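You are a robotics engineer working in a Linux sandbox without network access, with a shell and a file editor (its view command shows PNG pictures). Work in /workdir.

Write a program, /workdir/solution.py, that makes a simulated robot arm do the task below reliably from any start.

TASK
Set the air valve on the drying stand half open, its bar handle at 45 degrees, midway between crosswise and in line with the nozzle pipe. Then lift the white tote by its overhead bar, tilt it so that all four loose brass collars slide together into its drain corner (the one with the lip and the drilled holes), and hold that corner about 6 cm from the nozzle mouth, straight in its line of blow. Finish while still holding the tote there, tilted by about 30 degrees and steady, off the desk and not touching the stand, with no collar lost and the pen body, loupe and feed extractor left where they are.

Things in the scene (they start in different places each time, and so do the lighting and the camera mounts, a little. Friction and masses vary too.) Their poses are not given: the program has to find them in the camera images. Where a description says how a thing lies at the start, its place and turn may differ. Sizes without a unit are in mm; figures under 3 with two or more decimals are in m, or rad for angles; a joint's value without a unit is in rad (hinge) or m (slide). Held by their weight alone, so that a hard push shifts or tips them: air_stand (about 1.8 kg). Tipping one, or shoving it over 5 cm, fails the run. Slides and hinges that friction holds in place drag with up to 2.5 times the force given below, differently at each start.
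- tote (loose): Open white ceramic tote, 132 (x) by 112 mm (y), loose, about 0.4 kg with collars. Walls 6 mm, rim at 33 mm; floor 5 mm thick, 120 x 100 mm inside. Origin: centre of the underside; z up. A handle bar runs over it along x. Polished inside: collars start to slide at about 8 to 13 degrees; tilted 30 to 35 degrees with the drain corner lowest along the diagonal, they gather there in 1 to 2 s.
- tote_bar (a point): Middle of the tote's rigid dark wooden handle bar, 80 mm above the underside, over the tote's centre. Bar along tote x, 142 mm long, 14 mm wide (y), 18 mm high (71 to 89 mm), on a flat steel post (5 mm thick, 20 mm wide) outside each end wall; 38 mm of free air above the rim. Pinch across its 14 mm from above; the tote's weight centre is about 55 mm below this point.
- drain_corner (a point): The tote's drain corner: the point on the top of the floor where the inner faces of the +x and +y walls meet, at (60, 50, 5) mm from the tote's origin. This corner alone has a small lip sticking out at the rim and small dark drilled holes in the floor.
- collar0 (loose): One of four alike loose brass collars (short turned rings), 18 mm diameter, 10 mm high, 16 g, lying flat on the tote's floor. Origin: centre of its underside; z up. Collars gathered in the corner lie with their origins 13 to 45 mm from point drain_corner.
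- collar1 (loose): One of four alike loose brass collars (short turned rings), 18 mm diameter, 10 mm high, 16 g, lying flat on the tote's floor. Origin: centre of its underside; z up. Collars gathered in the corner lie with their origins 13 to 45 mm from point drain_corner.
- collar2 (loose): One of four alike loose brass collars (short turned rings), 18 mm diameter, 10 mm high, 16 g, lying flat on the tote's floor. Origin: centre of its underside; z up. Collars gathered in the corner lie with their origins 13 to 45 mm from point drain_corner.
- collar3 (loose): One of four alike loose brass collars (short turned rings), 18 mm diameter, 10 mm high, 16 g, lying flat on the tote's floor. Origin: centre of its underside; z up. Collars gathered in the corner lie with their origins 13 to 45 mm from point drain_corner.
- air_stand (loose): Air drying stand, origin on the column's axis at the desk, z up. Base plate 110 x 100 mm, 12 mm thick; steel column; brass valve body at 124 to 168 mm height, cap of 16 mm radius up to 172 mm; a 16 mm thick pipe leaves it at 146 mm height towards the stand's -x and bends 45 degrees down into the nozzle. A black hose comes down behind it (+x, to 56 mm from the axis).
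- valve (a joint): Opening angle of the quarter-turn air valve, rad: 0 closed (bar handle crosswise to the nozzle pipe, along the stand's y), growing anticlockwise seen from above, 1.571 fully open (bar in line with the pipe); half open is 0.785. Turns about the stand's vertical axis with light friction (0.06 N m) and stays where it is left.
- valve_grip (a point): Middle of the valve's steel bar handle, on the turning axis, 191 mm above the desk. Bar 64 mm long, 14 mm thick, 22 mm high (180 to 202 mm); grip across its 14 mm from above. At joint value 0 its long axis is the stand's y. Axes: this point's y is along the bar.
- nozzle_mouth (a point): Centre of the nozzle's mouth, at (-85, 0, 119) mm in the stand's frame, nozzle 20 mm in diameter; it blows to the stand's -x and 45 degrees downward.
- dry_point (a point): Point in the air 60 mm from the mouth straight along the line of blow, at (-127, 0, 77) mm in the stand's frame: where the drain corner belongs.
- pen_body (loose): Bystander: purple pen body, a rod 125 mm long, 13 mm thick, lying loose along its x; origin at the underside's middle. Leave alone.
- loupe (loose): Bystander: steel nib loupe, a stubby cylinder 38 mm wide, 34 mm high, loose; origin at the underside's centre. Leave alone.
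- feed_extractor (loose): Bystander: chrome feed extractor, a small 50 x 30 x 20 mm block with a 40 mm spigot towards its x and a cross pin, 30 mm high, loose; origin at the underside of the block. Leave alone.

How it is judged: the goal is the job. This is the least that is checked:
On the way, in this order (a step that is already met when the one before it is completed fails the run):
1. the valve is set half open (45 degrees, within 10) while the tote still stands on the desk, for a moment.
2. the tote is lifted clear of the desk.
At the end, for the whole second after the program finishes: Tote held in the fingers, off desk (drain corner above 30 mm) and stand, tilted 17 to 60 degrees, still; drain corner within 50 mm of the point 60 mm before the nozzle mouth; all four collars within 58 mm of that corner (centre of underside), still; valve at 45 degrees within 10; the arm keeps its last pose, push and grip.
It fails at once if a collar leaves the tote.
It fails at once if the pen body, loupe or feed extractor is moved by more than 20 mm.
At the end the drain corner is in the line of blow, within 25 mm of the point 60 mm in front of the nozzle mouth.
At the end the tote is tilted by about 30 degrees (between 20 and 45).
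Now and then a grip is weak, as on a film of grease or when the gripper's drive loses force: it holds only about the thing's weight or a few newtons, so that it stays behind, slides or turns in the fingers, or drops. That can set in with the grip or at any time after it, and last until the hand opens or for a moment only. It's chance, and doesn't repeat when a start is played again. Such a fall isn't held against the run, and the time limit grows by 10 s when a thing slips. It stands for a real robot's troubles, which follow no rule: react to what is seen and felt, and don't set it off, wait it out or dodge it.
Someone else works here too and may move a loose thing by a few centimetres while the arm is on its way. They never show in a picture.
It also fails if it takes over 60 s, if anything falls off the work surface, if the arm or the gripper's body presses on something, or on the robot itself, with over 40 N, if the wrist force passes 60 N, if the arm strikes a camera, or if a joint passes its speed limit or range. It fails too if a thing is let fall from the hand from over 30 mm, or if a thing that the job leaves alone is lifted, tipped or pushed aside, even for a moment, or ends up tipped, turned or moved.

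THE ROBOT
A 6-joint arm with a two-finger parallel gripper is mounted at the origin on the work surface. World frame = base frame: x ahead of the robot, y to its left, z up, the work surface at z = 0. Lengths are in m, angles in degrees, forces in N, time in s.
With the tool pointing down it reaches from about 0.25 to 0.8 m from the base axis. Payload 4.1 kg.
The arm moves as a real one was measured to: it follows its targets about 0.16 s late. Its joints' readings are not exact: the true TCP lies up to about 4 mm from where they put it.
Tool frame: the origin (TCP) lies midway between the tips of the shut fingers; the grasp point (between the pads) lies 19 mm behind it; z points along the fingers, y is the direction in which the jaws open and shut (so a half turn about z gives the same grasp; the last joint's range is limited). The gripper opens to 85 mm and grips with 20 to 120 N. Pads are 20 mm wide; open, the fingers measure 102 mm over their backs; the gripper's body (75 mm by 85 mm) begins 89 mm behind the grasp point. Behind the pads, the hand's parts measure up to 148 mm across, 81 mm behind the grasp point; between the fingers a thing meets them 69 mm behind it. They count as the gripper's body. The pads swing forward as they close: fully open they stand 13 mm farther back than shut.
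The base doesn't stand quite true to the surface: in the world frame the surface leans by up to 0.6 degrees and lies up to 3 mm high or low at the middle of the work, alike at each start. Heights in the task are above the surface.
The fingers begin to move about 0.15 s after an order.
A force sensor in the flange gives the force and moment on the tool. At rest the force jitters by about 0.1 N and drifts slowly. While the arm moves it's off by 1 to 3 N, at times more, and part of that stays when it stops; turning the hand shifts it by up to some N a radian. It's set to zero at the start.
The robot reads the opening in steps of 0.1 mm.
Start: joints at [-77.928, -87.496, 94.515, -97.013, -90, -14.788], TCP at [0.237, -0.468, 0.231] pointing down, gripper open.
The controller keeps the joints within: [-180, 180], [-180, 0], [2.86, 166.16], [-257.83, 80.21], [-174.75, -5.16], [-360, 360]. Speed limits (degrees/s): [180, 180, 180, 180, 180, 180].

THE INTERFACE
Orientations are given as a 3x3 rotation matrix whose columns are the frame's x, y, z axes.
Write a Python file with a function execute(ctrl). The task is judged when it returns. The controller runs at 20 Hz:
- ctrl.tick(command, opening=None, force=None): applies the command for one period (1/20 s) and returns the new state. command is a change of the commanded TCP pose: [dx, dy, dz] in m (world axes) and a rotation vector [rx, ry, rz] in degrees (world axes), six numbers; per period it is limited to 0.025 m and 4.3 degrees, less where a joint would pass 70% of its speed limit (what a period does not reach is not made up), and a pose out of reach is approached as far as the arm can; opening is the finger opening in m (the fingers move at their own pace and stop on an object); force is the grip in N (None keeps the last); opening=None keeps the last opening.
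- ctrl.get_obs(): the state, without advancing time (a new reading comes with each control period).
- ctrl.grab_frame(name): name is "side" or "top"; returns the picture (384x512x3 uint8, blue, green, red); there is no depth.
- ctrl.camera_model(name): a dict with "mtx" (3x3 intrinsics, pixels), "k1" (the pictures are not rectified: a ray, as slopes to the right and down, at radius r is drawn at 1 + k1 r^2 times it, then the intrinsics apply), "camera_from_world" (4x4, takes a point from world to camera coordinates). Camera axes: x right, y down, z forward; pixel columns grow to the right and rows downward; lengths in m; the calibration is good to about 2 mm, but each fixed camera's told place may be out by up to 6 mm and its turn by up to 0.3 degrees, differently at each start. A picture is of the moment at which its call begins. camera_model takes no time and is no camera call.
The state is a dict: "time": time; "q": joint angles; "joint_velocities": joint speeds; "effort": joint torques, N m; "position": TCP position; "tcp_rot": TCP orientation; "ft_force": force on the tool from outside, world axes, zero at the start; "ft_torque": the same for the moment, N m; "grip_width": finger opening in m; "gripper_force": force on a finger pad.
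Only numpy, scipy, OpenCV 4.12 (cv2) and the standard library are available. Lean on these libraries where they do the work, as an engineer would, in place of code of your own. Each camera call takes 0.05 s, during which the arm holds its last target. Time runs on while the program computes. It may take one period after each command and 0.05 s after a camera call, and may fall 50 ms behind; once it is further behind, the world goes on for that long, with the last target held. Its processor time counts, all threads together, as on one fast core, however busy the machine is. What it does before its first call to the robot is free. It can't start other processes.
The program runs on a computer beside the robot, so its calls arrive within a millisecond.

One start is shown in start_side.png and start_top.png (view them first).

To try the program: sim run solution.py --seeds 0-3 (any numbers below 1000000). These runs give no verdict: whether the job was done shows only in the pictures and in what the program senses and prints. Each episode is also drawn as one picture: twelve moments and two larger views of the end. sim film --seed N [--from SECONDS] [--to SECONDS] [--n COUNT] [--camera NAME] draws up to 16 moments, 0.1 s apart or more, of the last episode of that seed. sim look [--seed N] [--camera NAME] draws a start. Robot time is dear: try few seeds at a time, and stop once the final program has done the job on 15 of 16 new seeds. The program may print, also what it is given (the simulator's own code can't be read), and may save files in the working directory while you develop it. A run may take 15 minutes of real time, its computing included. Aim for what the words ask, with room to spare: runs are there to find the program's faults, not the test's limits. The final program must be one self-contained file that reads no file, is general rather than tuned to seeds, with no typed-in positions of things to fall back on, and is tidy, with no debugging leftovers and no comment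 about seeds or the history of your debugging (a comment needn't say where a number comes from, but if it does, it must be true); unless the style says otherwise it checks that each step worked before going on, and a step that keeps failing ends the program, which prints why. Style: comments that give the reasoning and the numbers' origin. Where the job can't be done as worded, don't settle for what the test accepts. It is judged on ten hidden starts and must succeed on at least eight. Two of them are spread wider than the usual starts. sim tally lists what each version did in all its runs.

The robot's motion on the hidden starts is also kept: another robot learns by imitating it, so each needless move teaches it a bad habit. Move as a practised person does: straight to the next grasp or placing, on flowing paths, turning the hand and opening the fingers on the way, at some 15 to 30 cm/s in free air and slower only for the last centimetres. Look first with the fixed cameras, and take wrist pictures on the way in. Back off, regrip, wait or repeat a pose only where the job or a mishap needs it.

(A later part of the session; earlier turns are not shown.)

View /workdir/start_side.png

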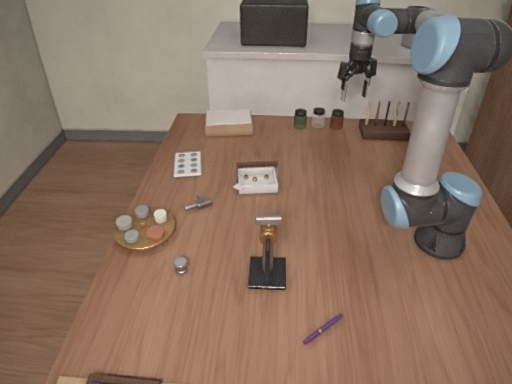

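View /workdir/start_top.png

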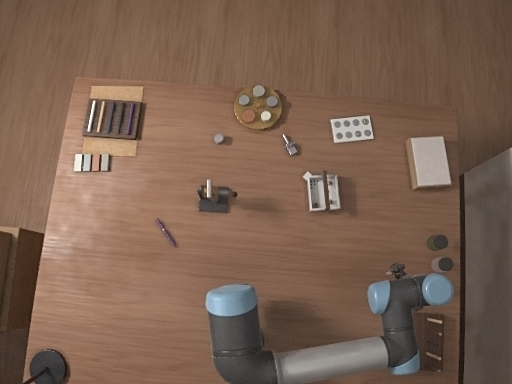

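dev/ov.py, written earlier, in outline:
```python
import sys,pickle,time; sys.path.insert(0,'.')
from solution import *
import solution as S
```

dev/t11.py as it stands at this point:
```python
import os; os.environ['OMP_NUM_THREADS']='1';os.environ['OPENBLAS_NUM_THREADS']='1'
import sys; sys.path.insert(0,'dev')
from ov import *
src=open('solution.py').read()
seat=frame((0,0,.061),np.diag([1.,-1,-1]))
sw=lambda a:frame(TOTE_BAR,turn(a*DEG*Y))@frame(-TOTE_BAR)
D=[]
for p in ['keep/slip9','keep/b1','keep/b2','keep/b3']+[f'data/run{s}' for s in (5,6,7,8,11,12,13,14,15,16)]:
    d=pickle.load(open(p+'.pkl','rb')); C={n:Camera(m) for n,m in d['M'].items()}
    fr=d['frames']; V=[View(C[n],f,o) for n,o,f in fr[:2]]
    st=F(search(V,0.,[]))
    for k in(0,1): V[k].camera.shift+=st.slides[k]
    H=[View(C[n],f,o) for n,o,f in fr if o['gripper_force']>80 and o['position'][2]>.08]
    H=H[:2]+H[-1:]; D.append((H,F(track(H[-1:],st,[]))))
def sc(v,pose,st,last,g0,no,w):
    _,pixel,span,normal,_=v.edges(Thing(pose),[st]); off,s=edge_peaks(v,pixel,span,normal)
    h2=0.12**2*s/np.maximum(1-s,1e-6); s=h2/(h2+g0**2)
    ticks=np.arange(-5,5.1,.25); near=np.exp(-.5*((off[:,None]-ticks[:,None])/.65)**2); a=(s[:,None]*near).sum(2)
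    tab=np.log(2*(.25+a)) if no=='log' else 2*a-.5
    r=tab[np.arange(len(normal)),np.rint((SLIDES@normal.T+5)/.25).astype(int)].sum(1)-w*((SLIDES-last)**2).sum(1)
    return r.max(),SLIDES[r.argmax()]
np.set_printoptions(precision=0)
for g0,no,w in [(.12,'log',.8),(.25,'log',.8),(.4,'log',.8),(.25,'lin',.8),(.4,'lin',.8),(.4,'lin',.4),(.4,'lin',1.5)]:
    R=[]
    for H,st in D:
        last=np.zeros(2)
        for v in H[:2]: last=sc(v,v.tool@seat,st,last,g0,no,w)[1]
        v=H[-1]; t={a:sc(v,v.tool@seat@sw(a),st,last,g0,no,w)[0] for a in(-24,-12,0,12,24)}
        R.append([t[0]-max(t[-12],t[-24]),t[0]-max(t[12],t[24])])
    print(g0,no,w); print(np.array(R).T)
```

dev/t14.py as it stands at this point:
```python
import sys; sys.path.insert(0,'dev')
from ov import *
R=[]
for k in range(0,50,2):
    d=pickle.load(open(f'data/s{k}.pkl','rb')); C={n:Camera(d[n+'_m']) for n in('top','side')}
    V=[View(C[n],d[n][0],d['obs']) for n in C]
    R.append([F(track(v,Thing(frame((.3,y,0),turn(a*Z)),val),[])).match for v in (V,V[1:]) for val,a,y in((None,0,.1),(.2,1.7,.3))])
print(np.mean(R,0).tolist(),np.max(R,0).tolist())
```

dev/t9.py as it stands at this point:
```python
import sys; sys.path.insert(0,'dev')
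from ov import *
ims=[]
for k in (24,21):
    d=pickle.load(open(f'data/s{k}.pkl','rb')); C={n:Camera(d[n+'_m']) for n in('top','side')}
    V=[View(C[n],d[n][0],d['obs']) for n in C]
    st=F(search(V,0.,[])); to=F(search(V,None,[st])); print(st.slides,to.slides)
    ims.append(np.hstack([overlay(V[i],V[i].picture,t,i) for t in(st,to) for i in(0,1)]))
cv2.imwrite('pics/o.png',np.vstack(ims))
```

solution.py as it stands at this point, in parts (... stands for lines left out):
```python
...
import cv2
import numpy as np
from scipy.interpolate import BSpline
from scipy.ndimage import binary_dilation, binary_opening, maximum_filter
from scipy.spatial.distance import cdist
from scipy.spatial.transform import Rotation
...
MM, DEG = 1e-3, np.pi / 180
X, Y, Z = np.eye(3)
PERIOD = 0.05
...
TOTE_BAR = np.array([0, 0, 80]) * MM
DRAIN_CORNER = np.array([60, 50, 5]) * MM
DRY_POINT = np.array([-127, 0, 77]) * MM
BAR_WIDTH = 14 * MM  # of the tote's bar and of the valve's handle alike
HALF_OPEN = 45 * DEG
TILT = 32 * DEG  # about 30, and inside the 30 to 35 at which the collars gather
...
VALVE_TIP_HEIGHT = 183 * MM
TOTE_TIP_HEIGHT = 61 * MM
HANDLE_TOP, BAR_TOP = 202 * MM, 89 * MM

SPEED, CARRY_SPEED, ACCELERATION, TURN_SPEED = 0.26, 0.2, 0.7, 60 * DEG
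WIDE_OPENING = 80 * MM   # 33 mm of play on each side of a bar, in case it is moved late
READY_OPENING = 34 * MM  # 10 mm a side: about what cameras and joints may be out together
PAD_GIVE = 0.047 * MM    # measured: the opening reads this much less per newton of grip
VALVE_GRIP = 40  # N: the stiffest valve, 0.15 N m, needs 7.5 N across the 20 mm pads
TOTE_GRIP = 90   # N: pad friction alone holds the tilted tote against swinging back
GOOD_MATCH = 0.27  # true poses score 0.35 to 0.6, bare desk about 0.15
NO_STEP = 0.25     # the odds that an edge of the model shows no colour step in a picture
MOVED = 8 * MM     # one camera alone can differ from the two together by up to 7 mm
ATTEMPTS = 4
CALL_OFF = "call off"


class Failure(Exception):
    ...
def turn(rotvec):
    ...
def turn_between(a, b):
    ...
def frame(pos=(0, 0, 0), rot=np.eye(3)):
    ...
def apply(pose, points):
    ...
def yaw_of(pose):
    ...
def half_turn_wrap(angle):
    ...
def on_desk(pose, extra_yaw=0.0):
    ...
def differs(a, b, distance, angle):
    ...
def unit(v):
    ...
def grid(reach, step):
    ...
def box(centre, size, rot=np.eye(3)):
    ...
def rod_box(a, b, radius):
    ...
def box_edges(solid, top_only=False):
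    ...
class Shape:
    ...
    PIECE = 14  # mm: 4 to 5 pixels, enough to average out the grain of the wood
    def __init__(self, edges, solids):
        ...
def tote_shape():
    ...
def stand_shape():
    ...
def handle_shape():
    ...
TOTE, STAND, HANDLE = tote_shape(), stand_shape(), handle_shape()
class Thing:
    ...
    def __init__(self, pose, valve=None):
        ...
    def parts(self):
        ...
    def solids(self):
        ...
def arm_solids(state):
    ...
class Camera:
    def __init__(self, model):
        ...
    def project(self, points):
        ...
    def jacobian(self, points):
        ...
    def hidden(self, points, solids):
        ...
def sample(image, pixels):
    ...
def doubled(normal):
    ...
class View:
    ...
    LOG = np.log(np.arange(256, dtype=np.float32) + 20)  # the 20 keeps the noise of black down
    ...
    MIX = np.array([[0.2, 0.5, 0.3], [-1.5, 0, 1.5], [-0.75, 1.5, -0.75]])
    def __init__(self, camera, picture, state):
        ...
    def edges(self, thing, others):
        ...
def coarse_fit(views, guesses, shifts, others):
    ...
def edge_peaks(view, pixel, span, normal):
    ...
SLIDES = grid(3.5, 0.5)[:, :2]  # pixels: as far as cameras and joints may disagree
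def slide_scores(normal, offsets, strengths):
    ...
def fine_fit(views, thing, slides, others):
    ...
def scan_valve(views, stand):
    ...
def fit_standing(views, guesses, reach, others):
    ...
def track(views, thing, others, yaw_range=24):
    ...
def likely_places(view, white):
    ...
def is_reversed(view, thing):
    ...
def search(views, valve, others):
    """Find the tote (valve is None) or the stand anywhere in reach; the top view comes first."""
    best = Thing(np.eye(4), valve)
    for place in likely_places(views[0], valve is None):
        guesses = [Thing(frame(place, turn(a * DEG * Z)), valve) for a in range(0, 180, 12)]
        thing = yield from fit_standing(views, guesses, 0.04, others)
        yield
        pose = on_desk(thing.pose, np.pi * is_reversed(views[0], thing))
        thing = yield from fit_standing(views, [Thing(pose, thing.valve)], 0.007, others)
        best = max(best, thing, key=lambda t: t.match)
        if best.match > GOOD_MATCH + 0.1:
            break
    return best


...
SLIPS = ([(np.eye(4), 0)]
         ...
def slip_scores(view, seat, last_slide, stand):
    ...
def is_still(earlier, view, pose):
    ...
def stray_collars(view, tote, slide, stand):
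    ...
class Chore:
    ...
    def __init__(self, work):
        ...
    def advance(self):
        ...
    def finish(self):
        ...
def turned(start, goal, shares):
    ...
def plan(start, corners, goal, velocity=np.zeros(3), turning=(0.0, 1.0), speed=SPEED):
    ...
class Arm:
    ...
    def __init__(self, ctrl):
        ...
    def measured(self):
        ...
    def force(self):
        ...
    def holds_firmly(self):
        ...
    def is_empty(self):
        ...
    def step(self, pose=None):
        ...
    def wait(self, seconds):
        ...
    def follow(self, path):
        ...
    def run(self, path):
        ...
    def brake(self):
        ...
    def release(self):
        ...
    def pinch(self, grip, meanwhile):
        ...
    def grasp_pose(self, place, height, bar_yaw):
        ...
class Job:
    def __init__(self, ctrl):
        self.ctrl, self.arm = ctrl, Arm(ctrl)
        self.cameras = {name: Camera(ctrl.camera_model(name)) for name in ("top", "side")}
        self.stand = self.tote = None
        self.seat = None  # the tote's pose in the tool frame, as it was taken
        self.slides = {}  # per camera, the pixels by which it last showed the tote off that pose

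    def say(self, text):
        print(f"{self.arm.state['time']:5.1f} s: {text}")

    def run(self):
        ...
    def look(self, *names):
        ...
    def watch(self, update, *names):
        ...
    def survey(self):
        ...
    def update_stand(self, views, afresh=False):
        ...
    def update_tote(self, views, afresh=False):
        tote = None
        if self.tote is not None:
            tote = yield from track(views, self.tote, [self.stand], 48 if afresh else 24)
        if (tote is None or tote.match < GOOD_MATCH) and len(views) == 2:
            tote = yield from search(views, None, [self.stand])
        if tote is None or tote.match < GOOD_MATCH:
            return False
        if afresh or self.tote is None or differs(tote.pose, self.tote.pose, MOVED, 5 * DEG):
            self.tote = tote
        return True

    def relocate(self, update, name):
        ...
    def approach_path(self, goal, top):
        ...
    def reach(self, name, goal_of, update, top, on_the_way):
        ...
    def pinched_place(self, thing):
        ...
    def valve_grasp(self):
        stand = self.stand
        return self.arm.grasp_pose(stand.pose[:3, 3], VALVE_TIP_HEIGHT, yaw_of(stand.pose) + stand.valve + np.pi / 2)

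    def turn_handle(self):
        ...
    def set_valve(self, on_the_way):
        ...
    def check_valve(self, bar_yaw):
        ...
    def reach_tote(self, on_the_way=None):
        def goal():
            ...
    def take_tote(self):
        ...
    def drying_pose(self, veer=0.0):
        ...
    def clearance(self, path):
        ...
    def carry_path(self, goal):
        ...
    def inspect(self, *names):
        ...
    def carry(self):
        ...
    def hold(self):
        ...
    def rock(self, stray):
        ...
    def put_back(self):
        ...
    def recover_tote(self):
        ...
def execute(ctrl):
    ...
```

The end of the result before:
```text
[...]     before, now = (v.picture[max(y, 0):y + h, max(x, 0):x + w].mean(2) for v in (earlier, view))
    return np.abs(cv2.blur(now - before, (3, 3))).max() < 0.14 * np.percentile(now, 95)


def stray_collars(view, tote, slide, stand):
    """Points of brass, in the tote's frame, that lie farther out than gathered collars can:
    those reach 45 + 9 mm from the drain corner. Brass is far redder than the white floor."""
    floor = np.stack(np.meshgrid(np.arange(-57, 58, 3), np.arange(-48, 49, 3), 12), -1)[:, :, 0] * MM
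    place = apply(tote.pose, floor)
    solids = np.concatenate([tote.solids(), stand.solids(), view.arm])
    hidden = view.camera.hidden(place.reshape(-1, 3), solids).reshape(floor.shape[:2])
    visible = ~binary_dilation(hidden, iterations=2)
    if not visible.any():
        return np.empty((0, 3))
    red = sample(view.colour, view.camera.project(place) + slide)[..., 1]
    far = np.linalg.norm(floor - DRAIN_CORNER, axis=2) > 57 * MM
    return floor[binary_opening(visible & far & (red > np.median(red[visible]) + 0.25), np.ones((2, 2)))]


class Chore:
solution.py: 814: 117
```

```bash
cd /workdir; cat > dev/t15.py <<'E'
import os; os.environ['OMP_NUM_THREADS']='1';os.environ['OPENBLAS_NUM_THREADS']='1'
import sys; sys.path.insert(0,'dev')
from ov import *
lp=S.likely_places; out={None:[],0.:[]}
for k in range(50):
    d=pickle.load(open(f'data/s{k}.pkl','rb')); C={n:Camera(d[n+'_m']) for n in('top','side')}
    V=[View(C[n],d[n][0],d['obs']) for n in C]
    for val in out:
        m=[]
        for p in lp(V[0],val is None):
            S.likely_places=lambda *a:[p]; t=F(search(V,val,[])); m.append((round(t.match,2),*t.pose[:2,3].round(2).tolist()))
        b=max(m); bad=[x for x in m if np.hypot(x[1]-b[1],x[2]-b[2])>.015]
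        out[val].append((max(bad,default=(0,)),m.index(b),k))
for v in out: print(v,sorted(out[v])[-4:],[x for x in out[v] if x[1]])
E
python3 dev/t15.py | sed 's/np.float64//g'
python3 - <<'E'
s=open('solution.py').read()
s=s.replace('''        stand = self.stand
        return self.arm.grasp_pose(stand.pose[:3, 3], VALVE_TIP_HEIGHT, yaw_of(stand.pose) + stand.valve + np.pi / 2)''','''        bar_yaw = yaw_of(self.stand.pose) + self.stand.valve + np.pi / 2
        return self.arm.grasp_pose(self.stand.pose[:3, 3], VALVE_TIP_HEIGHT, bar_yaw)''')
s=s.replace("# true poses score 0.35 to 0.6, bare desk about 0.15","# true poses score about 0.35 to 0.6, bare desk under 0.15")
open('solution.py','w').write(s)
E
```

```text
None [(((0.26), 0.84, 0.05), 0, 42), (((0.27), 0.13, 0.63), 0, 40), (((0.28), 0.81, -0.02), 0, 14), (((0.29), 0.82, -0.02), 0, 1)] [(((0.25), 0.19, 0.69), 1, 17), (((0.18), 0.57, 0.36), 1, 21), (((0.22), 0.81, -0.01), 1, 23), (((0.22), 0.54, 0.34), 1, 32)]
0.0 [(((0.32), 0.55, -0.3), 0, 1), (((0.33), 0.49, -0.26), 0, 43), (((0.33), 0.57, -0.14), 0, 44), (((0.34), 0.41, -0.19), 0, 15)] []
```

```bash
cd /workdir; python3 - <<'E'
s=open('solution.py').read()
def rep(a,b):
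    global s
    assert s.count(a)==1,(a,s.count(a)); s=s.replace(a,b)
rep("NO_STEP = 0.25 ","SURE_MATCH = 0.4   # more than any other thing on the desk was seen to score\nNO_STEP = 0.25 ")
rep("best.match > GOOD_MATCH + 0.1:","best.match > SURE_MATCH:")
rep("""        tote = None
        if self.tote is not None:
            tote = yield from track(views, self.tote, [self.stand], 48 if afresh else 24)
        if (tote is None or tote.match < GOOD_MATCH) and len(views) == 2:
            tote = yield from search(views, None, [self.stand])
        if tote is None or tote.match < GOOD_MATCH:
            return False
""","""        \"\"\"Near its last place first; failing that, and given both views, all over the desk.\"\"\"
        found = False
        if self.tote is not None:
            tote = yield from track(views, self.tote, [self.stand], 48 if afresh else 24)
            found = tote.match > GOOD_MATCH
        if not found and len(views) == 2:
            tote = yield from search(views, None, [self.stand])
            found = tote.match > 0.33  # other light things on the desk score up to 0.29
        if not found:
            return False
""")
open('solution.py','w').write(s)
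E
sim run solution.py --seeds 100-107 | tee dev/final1.log
```

```text
seed 100: ran (14.85 s)
  peaks (forces smoothed over 0.04 s; joint_speed as a share of its limit): {'wrist_N': 11.48, 'joint_speed': 0.28}
  printed:
      7.5 s: valve set: 45 degrees by the hand, 43 by the camera
     13.6 s: done: the tote is held tilted and still at the nozzle, its collars gathered
seed 101: ran (15.25 s)
  peaks (forces smoothed over 0.04 s; joint_speed as a share of its limit): {'wrist_N': 10.97, 'joint_speed': 0.28}
  printed:
      7.5 s: valve set: 45 degrees by the hand, 45 by the camera
     13.9 s: done: the tote is held tilted and still at the nozzle, its collars gathered
seed 102: ran (15.65 s)
  peaks (forces smoothed over 0.04 s; joint_speed as a share of its limit): {'wrist_N': 13.15, 'joint_speed': 0.3}; upsets: ['air_stand was moved 26 mm at 3.5 s']
  printed:
      4.2 s: the stand has moved: steering after it
      8.2 s: valve set: 44 degrees by the hand, 44 by the camera
     14.3 s: done: the tote is held tilted and still at the nozzle, its collars gathered
seed 103: ran (15.0 s)
  peaks (forces smoothed over 0.04 s; joint_speed as a share of its limit): {'wrist_N': 18.88, 'joint_speed': 0.34}; upsets: ['air_stand was moved 18 mm at 2.5 s']
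  printed:
      3.4 s: the stand has moved: steering after it
      7.6 s: valve set: 42 degrees by the hand, 46 by the camera
     13.7 s: done: the tote is held tilted and still at the nozzle, its collars gathered
seed 104: ran (14.85 s)
  peaks (forces smoothed over 0.04 s; joint_speed as a share of its limit): {'wrist_N': 16.32, 'joint_speed': 0.26}
  printed:
      7.2 s: valve set: 45 degrees by the hand, 45 by the camera
     13.6 s: done: the tote is held tilted and still at the nozzle, its collars gathered
seed 105: ran (18.7 s)
  peaks (forces smoothed over 0.04 s; joint_speed as a share of its limit): {'wrist_N': 10.07, 'joint_speed': 0.34}; upsets: ['air_stand was moved 29 mm at 3.9 s']
  printed:
      4.2 s: the stand has moved: steering after it
      8.4 s: valve set: 45 degrees by the hand, 45 by the camera
     17.4 s: done: the tote is held tilted and still at the nozzle, its collars gathered
seed 106: ran (16.25 s)
  peaks (forces smoothed over 0.04 s; joint_speed as a share of its limit): {'wrist_N': 12.74, 'joint_speed': 0.35}
  printed:
      7.7 s: valve set: 44 degrees by the hand, 46 by the camera
     14.9 s: done: the tote is held tilted and still at the nozzle, its collars gathered
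seed 107: ran (15.4 s)
  peaks (forces smoothed over 0.04 s; joint_speed as a share of its limit): {'wrist_N': 13.62, 'joint_speed': 0.31}
  printed:
      7.2 s: valve set: 45 degrees by the hand, 45 by the camera
     14.1 s: done: the tote is held tilted and still at the nozzle, its collars gathered
seed 100 drawn, picture: /workdir/pics/film_90_100.png
seed 101 drawn, picture: /workdir/pics/film_90_101.png
seed 102 drawn, picture: /workdir/pics/film_90_102.png
seed 103 drawn, picture: /workdir/pics/film_90_103.png
seed 104 drawn, picture: /workdir/pics/film_90_104.png
seed 105 drawn, picture: /workdir/pics/film_90_105.png
seed 106 drawn, picture: /workdir/pics/film_90_106.png
seed 107 drawn, picture: /workdir/pics/film_90_107.png
8 run
```

```bash
cd /workdir; sim run solution.py --seeds 108-115 | tee dev/final2.log
python3 - <<'E'
import cv2,glob,numpy as np
ims=[]
for s in range(100,116):
    f=cv2.imread(glob.glob(f'pics/film_*_{s}.png')[0])
    im=cv2.resize(f[820:1090,740:1010],None,fx=1.75,fy=1.75,interpolation=cv2.INTER_CUBIC); im=np.clip(im*(125/np.median(im)),0,255).astype(np.uint8)
    cv2.putText(im,str(s),(5,25),0,.8,(0,255,0),2); ims.append(im)
cv2.imwrite('pics/o.png',np.vstack([np.hstack(ims[i:i+4]) for i in range(0,16,4)]))
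E
```

View /workdir/pics/o.png

```text
seed 108: ran (15.15 s)
  peaks (forces smoothed over 0.04 s; joint_speed as a share of its limit): {'wrist_N': 15.17, 'joint_speed': 0.32}; upsets: ['air_stand was moved 27 mm at 3.0 s']
  printed:
      3.8 s: the stand has moved: steering after it
      8.0 s: valve set: 44 degrees by the hand, 45 by the camera
     13.8 s: done: the tote is held tilted and still at the nozzle, its collars gathered
seed 109: ran (15.65 s)
  peaks (forces smoothed over 0.04 s; joint_speed as a share of its limit): {'wrist_N': 13.43, 'joint_speed': 0.27}
  printed:
      7.4 s: valve set: 45 degrees by the hand, 44 by the camera
     14.3 s: done: the tote is held tilted and still at the nozzle, its collars gathered
seed 110: ran (15.95 s)
  peaks (forces smoothed over 0.04 s; joint_speed as a share of its limit): {'wrist_N': 12.26, 'joint_speed': 0.33}
  printed:
      7.6 s: valve set: 43 degrees by the hand, 44 by the camera
     14.7 s: done: the tote is held tilted and still at the nozzle, its collars gathered
seed 111: ran (16.85 s)
  peaks (forces smoothed over 0.04 s; joint_speed as a share of its limit): {'wrist_N': 12.16, 'joint_speed': 0.27}
  printed:
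      7.5 s: valve set: 43 degrees by the hand, 46 by the camera
     15.6 s: done: the tote is held tilted and still at the nozzle, its collars gathered
seed 112: ran (15.85 s)
  peaks (forces smoothed over 0.04 s; joint_speed as a share of its limit): {'wrist_N': 14.39, 'joint_speed': 0.36}
  printed:
      7.7 s: valve set: 45 degrees by the hand, 45 by the camera
     14.6 s: done: the tote is held tilted and still at the nozzle, its collars gathered
seed 113: ran (16.75 s)
  peaks (forces smoothed over 0.04 s; joint_speed as a share of its limit): {'wrist_N': 15.35, 'joint_speed': 0.34}
  printed:
      7.6 s: valve set: 43 degrees by the hand, 43 by the camera
     15.4 s: done: the tote is held tilted and still at the nozzle, its collars gathered
seed 114: ran (14.55 s)
  peaks (forces smoothed over 0.04 s; joint_speed as a share of its limit): {'wrist_N': 13.91, 'joint_speed': 0.35}
  printed:
      7.2 s: valve set: 44 degrees by the hand, 45 by the camera
     13.2 s: done: the tote is held tilted and still at the nozzle, its collars gathered
seed 115: ran (15.95 s)
  peaks (forces smoothed over 0.04 s; joint_speed as a share of its limit): {'wrist_N': 14.11, 'joint_speed': 0.26}
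  printed:
      7.3 s: valve set: 43 degrees by the hand, 44 by the camera
     14.7 s: done: the tote is held tilted and still at the nozzle, its collars gathered
seed 108 drawn, picture: /workdir/pics/film_98_108.png
seed 109 drawn, picture: /workdir/pics/film_98_109.png
seed 110 drawn, picture: /workdir/pics/film_98_110.png
seed 111 drawn, picture: /workdir/pics/film_98_111.png
seed 112 drawn, picture: /workdir/pics/film_98_112.png
seed 113 drawn, picture: /workdir/pics/film_98_113.png
seed 114 drawn, picture: /workdir/pics/film_98_114.png
seed 115 drawn, picture: /workdir/pics/film_98_115.png
8 run
```

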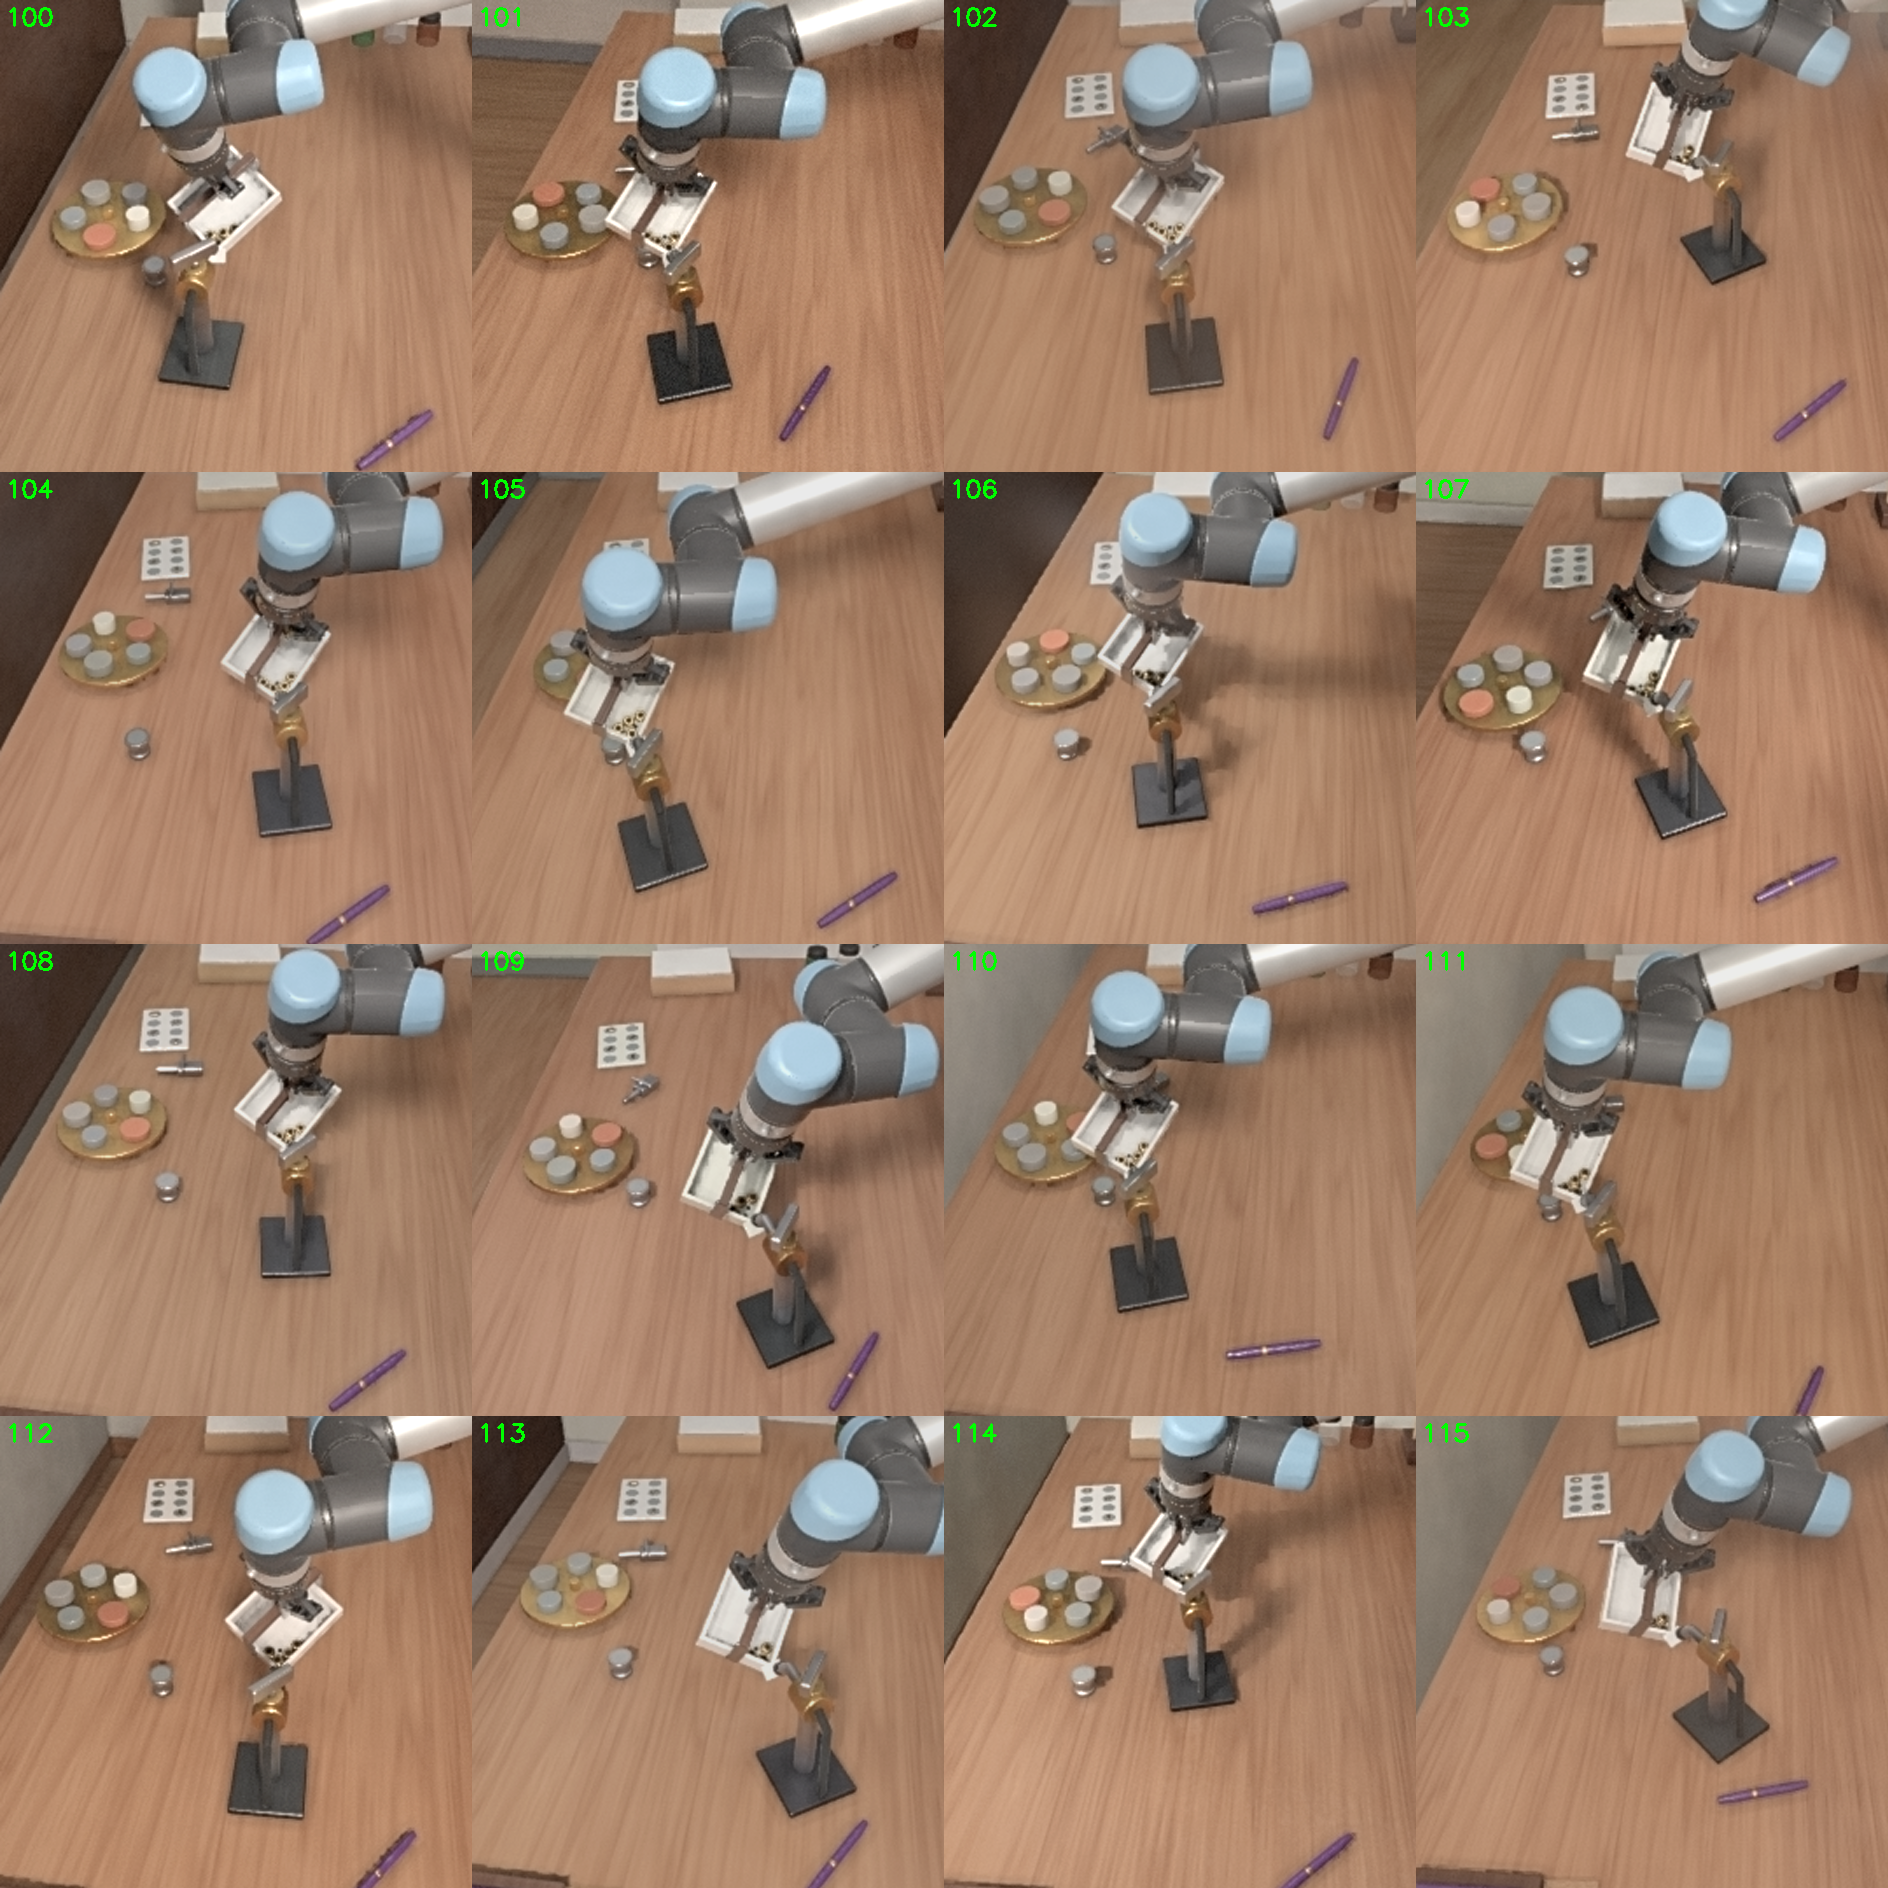

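```bash
cd /workdir; sim tally | tail -25; grep -n -i "seed\|debug\|open(" solution.py; wc -l solution.py
```

```text
versions 1-5: 61 runs
version 6, dev/logged.py: 4 runs, on seeds 5-8; peak wrist force 8 N, highest fall 2 mm, largest shift of a thing to be left alone 0 mm
version 7, dev/logged.py: 8 runs, on seeds 9-16; peak wrist force 20 N, highest fall 3 mm, largest shift of a thing to be left alone 0 mm
version 8, dev/logged.py: 1 runs, on seeds 14; peak wrist force 14 N, highest fall 3 mm, largest shift of a thing to be left alone 0 mm
version 9, dev/logged.py: 1 runs, on seeds 9; peak wrist force 15 N, highest fall 3 mm, largest shift of a thing to be left alone 0 mm
version 10, dev/logged.py: 1 runs, on seeds 10; peak wrist force 20 N, highest fall 54 mm, largest shift of a thing to be left alone 0 mm
version 11, dev/logged.py: 1 runs, on seeds 9; peak wrist force 15 N, highest fall 3 mm, largest shift of a thing to be left alone 0 mm
version 12, dev/logged.py: 1 runs, on seeds 14; peak wrist force 14 N, highest fall 3 mm, largest shift of a thing to be left alone 0 mm
version 13, dev/logged.py: 1 runs, on seeds 7; peak wrist force 46 N, highest fall 2 mm, largest shift of a thing to be left alone 0 mm
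version 14, dev/logged.py: 1 runs, on seeds 15; peak wrist force 14 N, highest fall 3 mm, largest shift of a thing to be left alone 0 mm
version 15, dev/logged.py: 1 runs, on seeds 17; peak wrist force 12 N, highest fall 2 mm, largest shift of a thing to be left alone 0 mm
version 16, dev/logged.py: 1 runs, on seeds 18; peak wrist force 18 N, highest fall 3 mm, largest shift of a thing to be left alone 0 mm
version 17, solution.py as it stands: 16 runs, on seeds 100-115; peak wrist force 19 N, highest fall 3 mm, largest shift of a thing to be left alone 0 mm
1028 solution.py
```

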